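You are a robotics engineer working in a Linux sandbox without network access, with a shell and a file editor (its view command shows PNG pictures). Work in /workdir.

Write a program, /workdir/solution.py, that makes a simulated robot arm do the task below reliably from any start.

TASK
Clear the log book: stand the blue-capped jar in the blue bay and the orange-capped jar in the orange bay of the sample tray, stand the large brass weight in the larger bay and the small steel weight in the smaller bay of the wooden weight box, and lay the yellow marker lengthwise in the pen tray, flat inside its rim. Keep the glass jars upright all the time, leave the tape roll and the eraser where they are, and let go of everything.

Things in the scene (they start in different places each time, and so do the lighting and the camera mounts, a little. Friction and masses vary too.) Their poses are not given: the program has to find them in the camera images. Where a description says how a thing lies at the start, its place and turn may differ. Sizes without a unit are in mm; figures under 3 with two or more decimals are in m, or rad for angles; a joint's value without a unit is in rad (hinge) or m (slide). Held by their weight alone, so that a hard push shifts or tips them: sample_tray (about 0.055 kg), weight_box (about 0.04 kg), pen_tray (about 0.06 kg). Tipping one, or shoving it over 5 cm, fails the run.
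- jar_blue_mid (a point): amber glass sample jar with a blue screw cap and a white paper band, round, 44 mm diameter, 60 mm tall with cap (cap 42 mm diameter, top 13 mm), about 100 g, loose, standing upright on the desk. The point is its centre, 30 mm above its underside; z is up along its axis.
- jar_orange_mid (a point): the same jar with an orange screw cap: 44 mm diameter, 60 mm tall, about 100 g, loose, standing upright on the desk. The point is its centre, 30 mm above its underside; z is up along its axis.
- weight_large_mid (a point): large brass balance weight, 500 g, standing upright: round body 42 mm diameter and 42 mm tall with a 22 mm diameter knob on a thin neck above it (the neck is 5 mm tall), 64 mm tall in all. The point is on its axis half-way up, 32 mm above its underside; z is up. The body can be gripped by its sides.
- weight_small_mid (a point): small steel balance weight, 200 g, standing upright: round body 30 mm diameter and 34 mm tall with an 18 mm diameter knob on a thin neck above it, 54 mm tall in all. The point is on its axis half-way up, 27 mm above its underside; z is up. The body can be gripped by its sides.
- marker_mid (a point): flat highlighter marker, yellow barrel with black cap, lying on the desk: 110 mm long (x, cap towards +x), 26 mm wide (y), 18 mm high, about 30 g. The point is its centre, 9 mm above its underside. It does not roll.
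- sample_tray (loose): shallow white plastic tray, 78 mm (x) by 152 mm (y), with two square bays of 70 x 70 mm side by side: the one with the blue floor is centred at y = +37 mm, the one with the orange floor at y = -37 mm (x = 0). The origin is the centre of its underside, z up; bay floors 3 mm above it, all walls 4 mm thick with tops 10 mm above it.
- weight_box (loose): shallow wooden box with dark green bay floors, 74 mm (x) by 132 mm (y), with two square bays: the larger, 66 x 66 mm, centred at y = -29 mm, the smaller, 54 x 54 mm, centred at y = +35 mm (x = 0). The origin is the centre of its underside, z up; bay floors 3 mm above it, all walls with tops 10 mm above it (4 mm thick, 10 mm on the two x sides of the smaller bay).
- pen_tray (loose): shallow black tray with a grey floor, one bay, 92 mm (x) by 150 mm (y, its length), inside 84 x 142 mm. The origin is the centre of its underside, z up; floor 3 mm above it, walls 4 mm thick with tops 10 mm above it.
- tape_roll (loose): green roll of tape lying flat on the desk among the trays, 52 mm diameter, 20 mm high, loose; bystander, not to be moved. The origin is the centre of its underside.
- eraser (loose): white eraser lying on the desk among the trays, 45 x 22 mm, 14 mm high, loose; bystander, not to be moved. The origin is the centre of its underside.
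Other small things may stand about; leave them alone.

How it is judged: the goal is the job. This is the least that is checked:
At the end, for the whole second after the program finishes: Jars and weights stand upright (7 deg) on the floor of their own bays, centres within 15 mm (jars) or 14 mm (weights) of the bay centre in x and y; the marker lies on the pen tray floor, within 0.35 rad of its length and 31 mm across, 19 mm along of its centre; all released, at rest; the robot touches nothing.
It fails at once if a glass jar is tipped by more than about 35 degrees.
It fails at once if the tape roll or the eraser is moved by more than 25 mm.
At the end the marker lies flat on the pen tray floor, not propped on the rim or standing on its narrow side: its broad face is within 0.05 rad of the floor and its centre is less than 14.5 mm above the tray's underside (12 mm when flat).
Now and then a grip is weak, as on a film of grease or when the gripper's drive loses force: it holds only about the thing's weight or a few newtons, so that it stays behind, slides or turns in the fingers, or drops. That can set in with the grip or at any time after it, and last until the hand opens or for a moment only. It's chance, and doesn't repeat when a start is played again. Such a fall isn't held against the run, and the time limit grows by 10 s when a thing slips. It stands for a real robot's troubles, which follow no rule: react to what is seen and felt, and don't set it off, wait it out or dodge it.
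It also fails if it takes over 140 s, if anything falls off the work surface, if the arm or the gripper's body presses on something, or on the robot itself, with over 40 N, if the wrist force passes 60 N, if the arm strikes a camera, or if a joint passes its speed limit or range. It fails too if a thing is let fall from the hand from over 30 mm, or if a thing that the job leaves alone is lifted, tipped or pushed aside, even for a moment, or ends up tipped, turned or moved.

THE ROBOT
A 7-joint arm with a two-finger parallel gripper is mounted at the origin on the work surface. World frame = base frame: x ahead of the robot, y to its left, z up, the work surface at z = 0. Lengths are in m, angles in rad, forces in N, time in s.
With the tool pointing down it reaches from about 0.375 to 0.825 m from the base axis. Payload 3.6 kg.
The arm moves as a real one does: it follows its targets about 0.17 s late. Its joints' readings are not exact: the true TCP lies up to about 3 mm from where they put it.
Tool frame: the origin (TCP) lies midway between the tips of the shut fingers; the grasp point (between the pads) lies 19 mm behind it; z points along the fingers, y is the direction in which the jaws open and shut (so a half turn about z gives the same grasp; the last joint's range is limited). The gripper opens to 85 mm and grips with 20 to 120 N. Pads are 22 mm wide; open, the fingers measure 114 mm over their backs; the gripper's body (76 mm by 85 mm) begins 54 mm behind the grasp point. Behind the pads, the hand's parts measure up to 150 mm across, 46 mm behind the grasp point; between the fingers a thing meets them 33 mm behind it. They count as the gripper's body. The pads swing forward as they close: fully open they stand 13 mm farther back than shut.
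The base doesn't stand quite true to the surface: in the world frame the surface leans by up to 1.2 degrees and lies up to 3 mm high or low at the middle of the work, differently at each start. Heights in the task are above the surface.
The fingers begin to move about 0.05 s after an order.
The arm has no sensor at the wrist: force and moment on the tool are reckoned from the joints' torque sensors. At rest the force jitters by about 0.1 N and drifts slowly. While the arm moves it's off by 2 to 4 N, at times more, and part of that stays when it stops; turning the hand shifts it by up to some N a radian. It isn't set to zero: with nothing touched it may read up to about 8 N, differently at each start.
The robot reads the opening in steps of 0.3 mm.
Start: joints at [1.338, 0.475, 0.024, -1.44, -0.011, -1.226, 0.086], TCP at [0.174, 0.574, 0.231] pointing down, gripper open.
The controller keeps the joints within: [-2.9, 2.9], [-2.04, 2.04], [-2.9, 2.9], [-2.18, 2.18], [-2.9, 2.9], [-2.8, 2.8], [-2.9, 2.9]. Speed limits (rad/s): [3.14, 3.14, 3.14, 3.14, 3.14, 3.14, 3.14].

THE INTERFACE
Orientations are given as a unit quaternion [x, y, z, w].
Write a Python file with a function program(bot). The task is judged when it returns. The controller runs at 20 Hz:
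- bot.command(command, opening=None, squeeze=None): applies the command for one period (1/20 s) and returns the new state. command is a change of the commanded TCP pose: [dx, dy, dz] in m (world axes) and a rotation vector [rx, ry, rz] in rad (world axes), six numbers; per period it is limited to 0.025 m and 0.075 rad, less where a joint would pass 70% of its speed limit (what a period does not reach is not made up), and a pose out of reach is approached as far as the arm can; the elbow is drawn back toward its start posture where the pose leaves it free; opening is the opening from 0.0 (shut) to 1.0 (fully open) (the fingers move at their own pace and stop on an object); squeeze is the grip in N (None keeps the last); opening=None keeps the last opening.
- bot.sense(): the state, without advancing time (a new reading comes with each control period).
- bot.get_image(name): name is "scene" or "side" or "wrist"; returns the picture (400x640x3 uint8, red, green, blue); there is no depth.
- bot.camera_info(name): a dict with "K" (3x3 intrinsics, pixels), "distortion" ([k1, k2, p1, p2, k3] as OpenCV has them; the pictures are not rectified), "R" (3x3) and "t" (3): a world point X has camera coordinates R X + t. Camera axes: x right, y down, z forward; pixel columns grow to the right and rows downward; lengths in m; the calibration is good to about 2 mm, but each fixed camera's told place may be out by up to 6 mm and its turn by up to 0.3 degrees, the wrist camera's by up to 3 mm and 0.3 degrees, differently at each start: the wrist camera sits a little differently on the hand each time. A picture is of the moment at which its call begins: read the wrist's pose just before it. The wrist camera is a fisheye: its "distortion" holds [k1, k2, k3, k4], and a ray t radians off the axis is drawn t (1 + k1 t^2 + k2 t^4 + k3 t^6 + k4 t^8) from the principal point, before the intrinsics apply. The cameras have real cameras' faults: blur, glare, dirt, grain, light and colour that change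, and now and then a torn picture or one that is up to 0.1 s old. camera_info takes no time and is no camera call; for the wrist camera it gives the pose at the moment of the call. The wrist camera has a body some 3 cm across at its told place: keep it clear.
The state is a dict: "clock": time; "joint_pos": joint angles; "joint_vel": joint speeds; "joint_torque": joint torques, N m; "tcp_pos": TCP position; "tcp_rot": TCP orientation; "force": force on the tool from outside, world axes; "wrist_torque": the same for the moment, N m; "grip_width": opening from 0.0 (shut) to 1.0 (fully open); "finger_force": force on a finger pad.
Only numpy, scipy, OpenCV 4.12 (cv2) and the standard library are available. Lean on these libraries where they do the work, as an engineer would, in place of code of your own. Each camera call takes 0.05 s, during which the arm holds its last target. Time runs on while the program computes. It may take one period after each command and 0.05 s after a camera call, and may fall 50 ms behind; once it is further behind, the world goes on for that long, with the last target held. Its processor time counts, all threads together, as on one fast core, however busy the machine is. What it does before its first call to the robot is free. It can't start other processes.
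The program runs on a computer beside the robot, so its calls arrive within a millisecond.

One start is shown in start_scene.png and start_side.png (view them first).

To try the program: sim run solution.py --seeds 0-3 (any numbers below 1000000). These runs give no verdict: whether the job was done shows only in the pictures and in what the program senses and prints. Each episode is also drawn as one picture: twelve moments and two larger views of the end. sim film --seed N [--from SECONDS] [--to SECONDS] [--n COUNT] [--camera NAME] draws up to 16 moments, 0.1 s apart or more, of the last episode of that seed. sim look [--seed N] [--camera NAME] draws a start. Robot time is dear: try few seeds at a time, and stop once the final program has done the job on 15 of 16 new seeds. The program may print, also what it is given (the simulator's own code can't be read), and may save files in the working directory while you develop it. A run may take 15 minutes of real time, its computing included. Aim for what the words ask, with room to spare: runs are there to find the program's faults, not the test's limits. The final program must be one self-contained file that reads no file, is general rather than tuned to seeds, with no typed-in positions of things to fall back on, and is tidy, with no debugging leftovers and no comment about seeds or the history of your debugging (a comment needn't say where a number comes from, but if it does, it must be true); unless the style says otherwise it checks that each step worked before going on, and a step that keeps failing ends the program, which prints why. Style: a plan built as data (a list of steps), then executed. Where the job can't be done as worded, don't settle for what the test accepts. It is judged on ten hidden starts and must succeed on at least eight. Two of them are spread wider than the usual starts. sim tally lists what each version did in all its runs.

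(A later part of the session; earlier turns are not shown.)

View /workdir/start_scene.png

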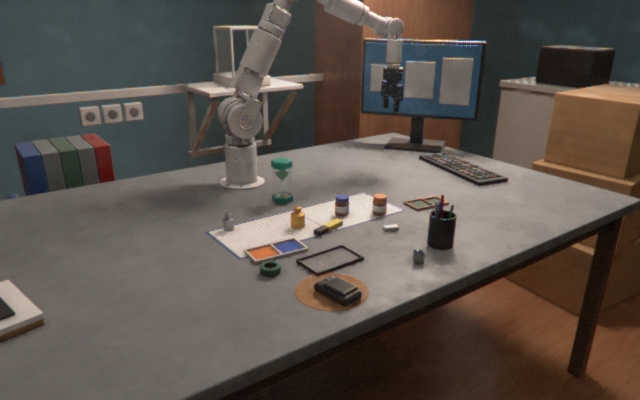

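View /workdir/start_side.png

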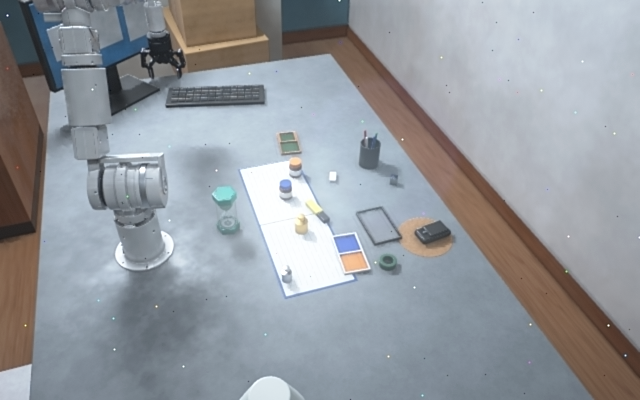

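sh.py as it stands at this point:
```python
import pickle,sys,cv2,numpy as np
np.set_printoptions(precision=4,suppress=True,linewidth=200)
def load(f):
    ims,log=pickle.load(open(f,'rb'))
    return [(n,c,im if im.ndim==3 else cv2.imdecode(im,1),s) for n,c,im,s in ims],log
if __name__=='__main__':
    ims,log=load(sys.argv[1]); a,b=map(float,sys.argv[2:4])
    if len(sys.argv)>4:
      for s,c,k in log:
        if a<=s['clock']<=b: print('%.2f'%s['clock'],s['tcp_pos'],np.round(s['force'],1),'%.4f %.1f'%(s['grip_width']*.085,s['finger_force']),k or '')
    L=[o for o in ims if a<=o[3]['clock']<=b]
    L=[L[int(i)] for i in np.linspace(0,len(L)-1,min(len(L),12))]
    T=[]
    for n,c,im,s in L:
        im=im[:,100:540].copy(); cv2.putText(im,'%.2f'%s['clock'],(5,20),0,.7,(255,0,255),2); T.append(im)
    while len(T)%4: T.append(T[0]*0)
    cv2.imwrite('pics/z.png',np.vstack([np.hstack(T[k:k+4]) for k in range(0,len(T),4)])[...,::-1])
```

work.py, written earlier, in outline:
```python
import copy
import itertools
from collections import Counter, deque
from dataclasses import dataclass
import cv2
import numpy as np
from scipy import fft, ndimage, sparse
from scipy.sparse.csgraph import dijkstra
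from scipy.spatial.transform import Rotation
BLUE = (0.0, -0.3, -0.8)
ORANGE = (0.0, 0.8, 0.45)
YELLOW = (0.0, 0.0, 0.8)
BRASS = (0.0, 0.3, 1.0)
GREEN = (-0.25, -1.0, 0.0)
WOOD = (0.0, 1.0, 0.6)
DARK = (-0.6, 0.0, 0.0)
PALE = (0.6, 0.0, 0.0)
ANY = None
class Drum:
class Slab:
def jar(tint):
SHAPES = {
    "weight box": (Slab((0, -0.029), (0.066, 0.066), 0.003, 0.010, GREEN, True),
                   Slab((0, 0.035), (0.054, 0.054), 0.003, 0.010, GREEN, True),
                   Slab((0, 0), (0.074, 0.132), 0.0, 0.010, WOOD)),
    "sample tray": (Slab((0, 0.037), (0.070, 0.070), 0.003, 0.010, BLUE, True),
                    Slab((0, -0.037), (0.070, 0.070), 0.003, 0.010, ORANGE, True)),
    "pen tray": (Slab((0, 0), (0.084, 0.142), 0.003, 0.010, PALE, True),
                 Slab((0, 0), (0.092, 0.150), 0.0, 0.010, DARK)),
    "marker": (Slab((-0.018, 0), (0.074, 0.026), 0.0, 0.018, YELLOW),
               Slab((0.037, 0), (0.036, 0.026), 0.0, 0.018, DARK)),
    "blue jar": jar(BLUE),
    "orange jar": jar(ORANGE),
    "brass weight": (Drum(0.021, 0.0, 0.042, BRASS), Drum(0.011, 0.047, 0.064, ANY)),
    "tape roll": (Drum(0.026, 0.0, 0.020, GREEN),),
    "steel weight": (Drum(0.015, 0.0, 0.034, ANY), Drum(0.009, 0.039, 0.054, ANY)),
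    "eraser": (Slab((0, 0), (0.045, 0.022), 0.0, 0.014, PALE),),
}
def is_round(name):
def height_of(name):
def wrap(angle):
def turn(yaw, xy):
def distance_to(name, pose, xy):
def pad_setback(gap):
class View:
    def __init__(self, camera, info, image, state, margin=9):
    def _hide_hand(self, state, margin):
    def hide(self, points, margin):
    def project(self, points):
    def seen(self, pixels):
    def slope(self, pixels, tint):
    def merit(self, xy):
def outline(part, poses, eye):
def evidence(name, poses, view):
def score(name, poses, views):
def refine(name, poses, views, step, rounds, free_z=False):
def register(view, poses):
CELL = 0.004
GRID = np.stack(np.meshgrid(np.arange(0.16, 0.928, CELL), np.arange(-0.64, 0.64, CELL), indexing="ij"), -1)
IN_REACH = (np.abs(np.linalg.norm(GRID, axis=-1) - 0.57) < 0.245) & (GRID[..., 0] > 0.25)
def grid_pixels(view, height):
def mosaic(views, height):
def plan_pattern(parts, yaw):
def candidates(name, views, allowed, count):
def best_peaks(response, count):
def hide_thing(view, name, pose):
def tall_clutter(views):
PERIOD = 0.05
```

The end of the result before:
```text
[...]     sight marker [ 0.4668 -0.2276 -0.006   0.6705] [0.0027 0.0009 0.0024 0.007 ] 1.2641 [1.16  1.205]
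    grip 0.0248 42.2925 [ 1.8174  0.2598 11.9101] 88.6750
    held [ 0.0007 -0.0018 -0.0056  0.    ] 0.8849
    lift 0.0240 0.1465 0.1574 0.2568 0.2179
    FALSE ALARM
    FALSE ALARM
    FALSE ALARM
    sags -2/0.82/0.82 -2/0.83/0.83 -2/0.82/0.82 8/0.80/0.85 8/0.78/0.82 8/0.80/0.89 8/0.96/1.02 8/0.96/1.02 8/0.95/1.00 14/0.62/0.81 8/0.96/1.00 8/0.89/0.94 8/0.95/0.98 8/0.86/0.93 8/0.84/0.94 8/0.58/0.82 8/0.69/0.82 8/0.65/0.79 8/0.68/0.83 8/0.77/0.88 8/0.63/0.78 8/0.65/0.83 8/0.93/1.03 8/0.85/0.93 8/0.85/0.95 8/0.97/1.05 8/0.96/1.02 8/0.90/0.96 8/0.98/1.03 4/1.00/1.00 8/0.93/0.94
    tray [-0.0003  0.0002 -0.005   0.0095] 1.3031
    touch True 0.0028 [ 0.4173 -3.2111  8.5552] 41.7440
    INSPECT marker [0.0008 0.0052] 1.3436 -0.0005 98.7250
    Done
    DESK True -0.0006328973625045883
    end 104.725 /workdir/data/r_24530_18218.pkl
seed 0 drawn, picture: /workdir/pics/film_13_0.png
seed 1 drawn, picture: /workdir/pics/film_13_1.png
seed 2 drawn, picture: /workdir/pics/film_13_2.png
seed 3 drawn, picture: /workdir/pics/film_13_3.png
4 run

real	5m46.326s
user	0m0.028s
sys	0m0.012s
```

```bash
cd /workdir; python3 sh.py data/r_24402_18217.pkl 12 28; cp pics/z.png pics/z1.png; cat > t6.py <<'E'
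from work import *
from sh import load
T=[]
for f,ts in (('r_24642_18214',(119,121.8,122.8,35.3)),('r_24530_18218',(86,88.6,91,98.6)),('r_24575_18213',(77.3,93.3,105.5,106.6))):
    ims,lg=load(f'data/{f}.pkl')
    for t in ts:
        o=min(ims,key=lambda o:abs(o[3]['clock']-t)); im=o[2].copy(); v=View(*o,1)
        e=cv2.Canny(v.free*255,10,10)>0; im[e]=(255,0,0)
        T.append(cv2.resize(im[130:350,210:430],None,fx=2,fy=2))
cv2.imwrite('pics/z.png',np.vstack([np.hstack(T[k:k+4]) for k in (0,4,8)])[...,::-1])
E
python3 t6.py
```

View /workdir/pics/z1.png

View /workdir/pics/z.png

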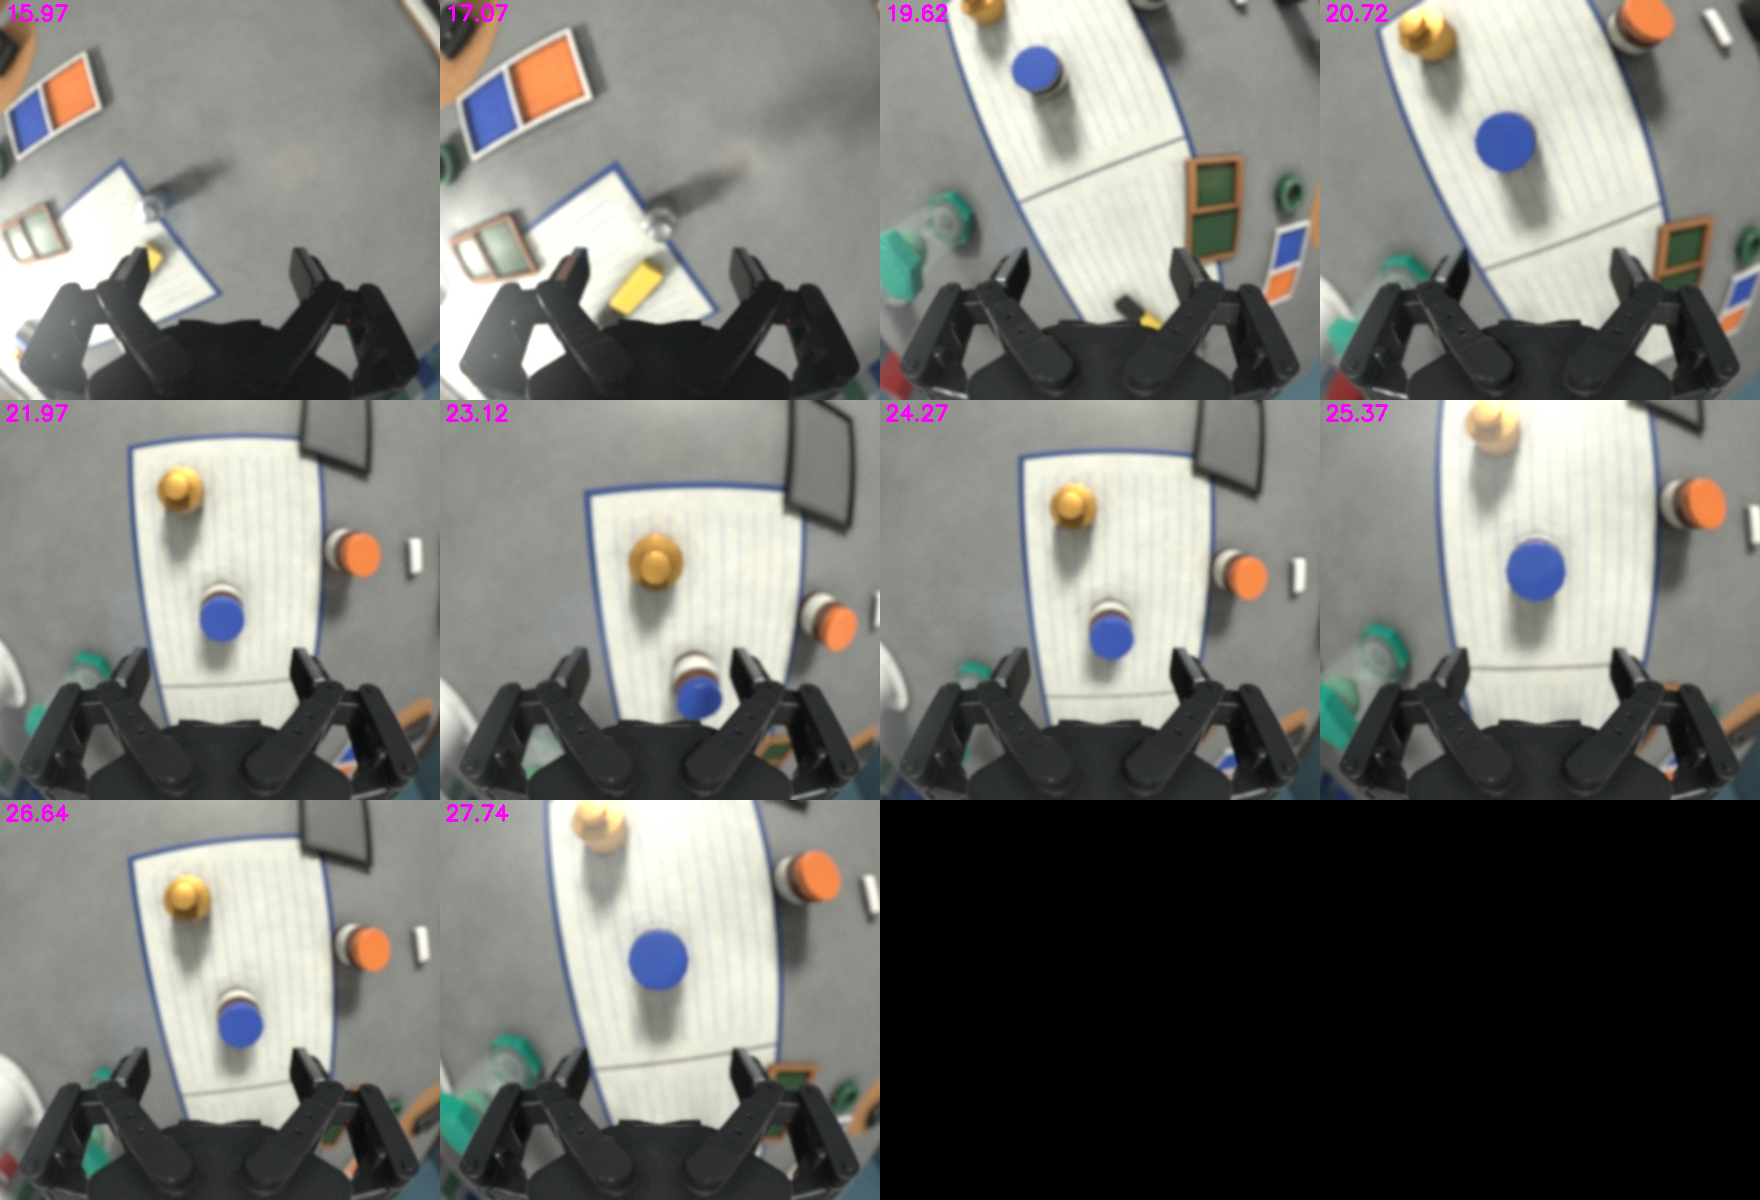

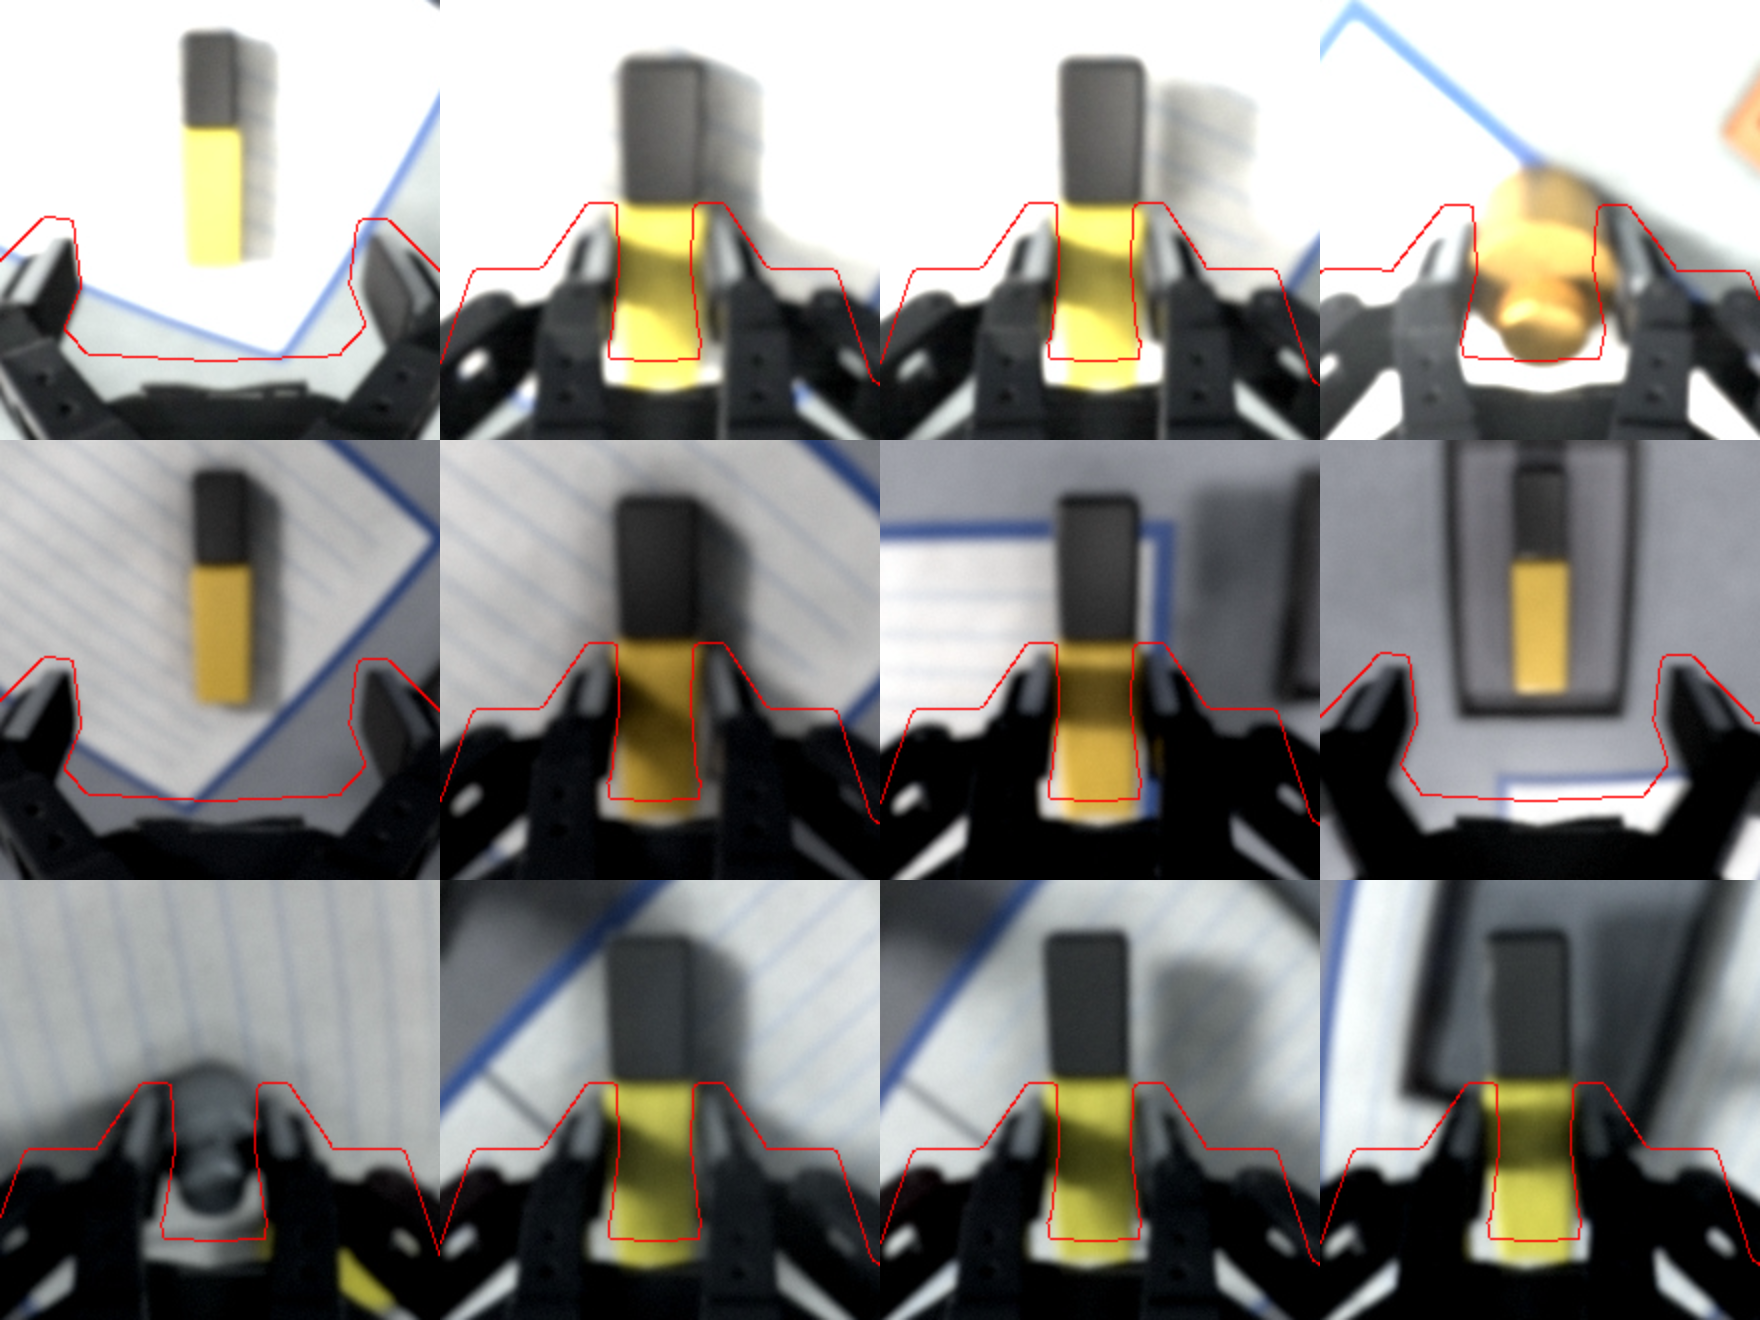

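```bash
cd /workdir; cat > t7.py <<'E'
import work
from work import *
from sh import load
work.log=lambda *a:0
D={}
for k,f in enumerate(('r_24642_18214','r_24575_18213','r_24402_18217','r_24530_18218')):
    ims,lg=load(f'data/{f}.pkl'); D[k]=ims
# marker dims
sets=[(0,(117,120),[0.4396,-0.2098,-0.004,0.4588]),(1,(89,91.5),[0.501,-0.0291,-0.001,5.5377]),(3,(84,86.5),[0.4668,-0.2276,-0.0066,0.6705])]
V=[([View(*o) for o in D[k] if a<o[3]['clock']<b],p) for k,(a,b),p in sets]; print([len(v) for v,p in V])
for cap in (0.034,0.036,0.038,0.040):
  for w in (0.022,0.0235,0.025,0.026):
    r=[]
    for L in (0.108,0.110):
      SHAPES['marker']=(Slab((-0.055+(0.110-cap)/2,0),(0.110-cap,0.026),0,0.018,YELLOW),Slab((0.055-cap+(cap+L-.11)/2,0),(cap+L-.11,w),0.001,0.017,DARK))
      r+=[np.mean([refine('marker',p,v,0.002,7)[1][0] for v,p in V])]
    print(cap,w,np.round(r,3))
E
python3 t7.py
cat > t8.py <<'E'
import work,glob,pickle
from work import *
from sh import load
work.log=lambda *a:0
def ev(name,poses,view,eye,flat):
    total=length=0
    for part in SHAPES[name]:
        points, shown = outline(part, poses, eye)
        if flat:
            points = eye + (points-eye)*((eye[2]-poses[:,2:3])/(eye[2]-points[...,2]))[...,None]
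        pixels = view.project(points)
        link = np.diff(pixels, axis=1); middle = pixels[:, :-1] + link / 2
        size = np.sqrt(link[..., 0] ** 2 + link[..., 1] ** 2) + 1e-6
        du, dv = view.slope(middle, part.tint)
        st = np.sqrt(du * du + dv * dv) + 1e-6
        inward = (du * link[..., 1] - dv * link[..., 0]) / (size * st)
        fit = 2 * inward ** 2 - 1
        weight = size * shown * view.seen(middle)
        total = total + (np.log1p(st / 0.04) * fit * weight).sum(1); length = length + weight.sum(1)
    return total,length
def flat(name,poses,views):
    poses=np.atleast_2d(poses);T=L=0
    for a,b in itertools.permutations(views,2):
        t,l=ev(name,poses,b,a.eye,True); m=a.merit(poses[:,:2])*b.merit(poses[:,:2]); T=T+t*m;L=L+l*m
    return T/(L+20)
n='steel weight'
for k,f in enumerate(('r_24642_18214','r_24575_18213','r_24402_18217','r_24530_18218')):
    ims,lg=load(f'data/{f}.pkl')
    wv=[View(*o) for o in ims[6:12]]
    fx=[View(o[0],o[1],np.uint8(np.median([q[2] for q in ims[j:j+3]],0)),o[3]) for j in (0,3) for o in [ims[j]]]
    w=World(wv,fx)
    for i in range(4):
        cv=[View(*o) for o in ims[12+2*i:14+2*i]]
        c=ims[13+2*i][3]['tcp_pos']; g=np.r_[c[:2],w.desk(c),0]
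        p,q=w.fit(n,around(g,.008,.008),cv); p2,q2=w.fit(n,g,wv)
        P=around(p,.004,.002)
        log(k,p[:2],'close',q,flat(n,p,cv)[0],'survey',q2,flat(n,p2,wv)[0],'fixed',[score(n,P,[v]).max() for v in fx])
E
python3 t8.py
```

```text
[2, 1, 2]
0.034 0.022 [1.239 1.238]
0.034 0.0235 [1.236 1.235]
0.034 0.025 [1.217 1.216]
0.034 0.026 [1.202 1.2  ]
0.036 0.022 [1.283 1.305]
0.036 0.0235 [1.282 1.307]
0.036 0.025 [1.266 1.29 ]
0.036 0.026 [1.251 1.276]
0.038 0.022 [1.369 1.396]
0.038 0.0235 [1.371 1.398]
0.038 0.025 [1.355 1.382]
0.038 0.026 [1.34  1.366]
0.04 0.022 [1.452 1.454]
0.04 0.0235 [1.454 1.456]
0.04 0.025 [1.439 1.44 ]
0.04 0.026 [1.424 1.424]
0 [0.4135 0.1572] close 0.6232 0.2266 survey 0.1321 0.0765 fixed [0.5003 0.4158]
0 [ 0.5361 -0.0785] close 0.3837 0.2794 survey 0.3301 0.2576 fixed [0.343  0.0529]
0 [0.5446 0.1721] close 0.3989 0.1062 survey 0.2833 0.2102 fixed [0.1021 0.063 ]
0 [0.5422 0.0261] close 0.3568 0.3053 survey 0.1637 0.1188 fixed [0.1218 0.0929]
1 [0.4499 0.0582] close 0.9902 0.4924 survey 0.7914 0.1982 fixed [0.3017 0.5889]
1 [ 0.5354 -0.0118] close 0.4648 0.2826 survey 0.6188 0.4368 fixed [0.4489 0.1074]
1 [ 0.5512 -0.2765] close 0.3968 0.4219 survey 0.8334 0.6933 fixed [-0.1181  0.1145]
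1 [0.4232 0.0475] close 0.1743 0.0926 survey 0.3119 -0.0233 fixed [0.3249 0.1448]
2 [ 0.4907 -0.3125] close 0.4651 0.1411 survey 0.4461 0.3270 fixed [0.4512 0.5176]
2 [0.4323 0.0536] close 0.4417 0.4159 survey 0.5167 0.3304 fixed [0.2139 0.451 ]
2 [0.3969 0.1856] close 0.4891 0.5044 survey 0.4169 0.4097 fixed [0.5037 0.4234]
2 [0.4283 0.0602] close 0.5556 0.4941 survey 0.3593 0.4242 fixed [0.3827 0.4153]
3 [ 0.5448 -0.0254] close 0.9589 0.0317 survey 0.4995 0.4942 fixed [0.4285 0.4782]
3 [ 0.5467 -0.0265] close 0.9979 0.0324 survey 0.7888 0.5697 fixed [0.4563 0.4972]
3 [ 0.468  -0.0221] close 0.4537 0.3555 survey 0.5186 0.5822 fixed [0.2827 0.3693]
3 [ 0.5351 -0.2779] close 0.4551 0.4136 survey 0.5258 0.2997 fixed [0.187  0.1305]
```

```bash
cd /workdir; sed -i 's/(0.034,0.036,0.038,0.040)/(0.040,0.042,0.044,0.046)/; s/(0.022,0.0235,0.025,0.026)/(0.021,0.023,0.024)/' t7.py; python3 t7.py
cat > t9.py <<'E'
import work,glob,pickle
from work import *
from sh import load
work.log=lambda *a:0
SHAPES['marker']=(Slab((-0.021,0),(0.068,0.026),0,0.018,YELLOW),Slab((0.034,0),(0.042,0.023),0.001,0.017,DARK))
T=[]
for k,f in enumerate(('r_24642_18214','r_24575_18213','r_24402_18217','r_24530_18218')):
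    ims,lg=load(f'data/{f}.pkl')
    wv=[View(*o) for o in ims[6:12]]
    fx=[View(o[0],o[1],np.uint8(np.median([q[2] for q in ims[j:j+3]],0)),o[3]) for j in (0,3) for o in [ims[j]]]
    w=World(wv,fx)
    m=np.uint8(np.clip(mosaic(wv,0)[0][...,0]*128,0,255)); m=cv2.cvtColor(m,cv2.COLOR_GRAY2RGB); m[w.clutter,0]=255
    T.append(cv2.resize(m[::-1,::-1],(640,400)))
    log(k,w.plane,np.array([h[2]-w.desk(h) for h in w.heights.values()]))
    # dense
    sub=GRID[40:170:1,30:-30]
    fine=np.stack(np.meshgrid(np.arange(.3,.86,.002),np.arange(-.5,.5,.002),indexing='ij'),-1)
    vs=[copy.deepcopy(v) for v in wv]
    for v in vs:
        for n,p in w.poses.items():
            hide_thing(v,n,p)
        v.free=cv2.erode(v.free,np.ones((7,7),np.uint8))
    zs=np.arange(-.014,.0141,.002); C=[]
    for z in zs:
        F=[]
        for v in vs:
            px=v.project(np.dstack([fine,w.desk(fine)+z])); L=cv2.remap(v.colours[...,0].copy(),px,None,1)
            g=cv2.Sobel(cv2.GaussianBlur(L,(0,0),1.2),-1,1,0)/8; g=g/np.sqrt(cv2.GaussianBlur(g*g,(0,0),3)+.005**2)
            F.append(g*v.seen(px))
        C.append(sum(a*b for a,b in zip(F,F[1:]))+sum(a*b for a,b in zip(F,F[2:])))
    C=np.array(C); C=np.array([cv2.resize(c,None,fx=.05,fy=.05,interpolation=cv2.INTER_AREA) for c in C]); xy=cv2.resize(fine,None,fx=.05,fy=.05,interpolation=cv2.INTER_AREA)
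    from scipy.optimize import minimize
    I,J=np.indices(C.shape[1:]); Cs=ndimage.spline_filter(C,mode='nearest')
    def cost(p): return -ndimage.map_coordinates(Cs,[(p[0]*.001+(xy-(.55,0))@p[1:]*.004+.014)/.002,I,J],prefilter=False,mode='nearest').sum()
    r=minimize(cost,np.zeros(3),method='Powell'); log(' dense',w.plane+r.x*(.001,.004,.004))
cv2.imwrite('pics/z.png',np.vstack([np.hstack(T[k:k+2]) for k in (0,2)])[...,::-1])
E
python3 t9.py
```

View /workdir/pics/z.png

```text
[2, 1, 2]
0.04 0.021 [1.438 1.44 ]
0.04 0.023 [1.456 1.458]
0.04 0.024 [1.451 1.452]
0.042 0.021 [1.484 1.465]
0.042 0.023 [1.502 1.481]
0.042 0.024 [1.497 1.474]
0.044 0.021 [1.491 1.449]
0.044 0.023 [1.508 1.463]
0.044 0.024 [1.502 1.455]
0.046 0.021 [1.458 1.403]
0.046 0.023 [1.471 1.415]
0.046 0.024 [1.464 1.408]
0 [-0.0015  0.0154  0.0008] [ 0.004   0.0004 -0.0036  0.0036  0.0019 -0.0016 -0.0084  0.0034]
 dense [0.0039 0.0004 0.0022]
1 [-0.0019  0.0024  0.0016] [ 0.0029 -0.0016  0.0018  0.0021 -0.0054 -0.0004 -0.0003  0.0003]
 dense [ 0.0001 -0.018  -0.008 ]
2 [-0.0019 -0.0102  0.0081] [ 0.0016 -0.0022 -0.0019 -0.0016  0.0029  0.0002 -0.0004  0.0009]
 dense [-0.0013  0.0003  0.0122]
3 [-0.0025  0.002   0.0138] [-0.002  -0.0006 -0.0045  0.0033 -0.0049  0.0056  0.0011  0.0015]
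 dense [-0.0015  0.0154  0.0033]
```

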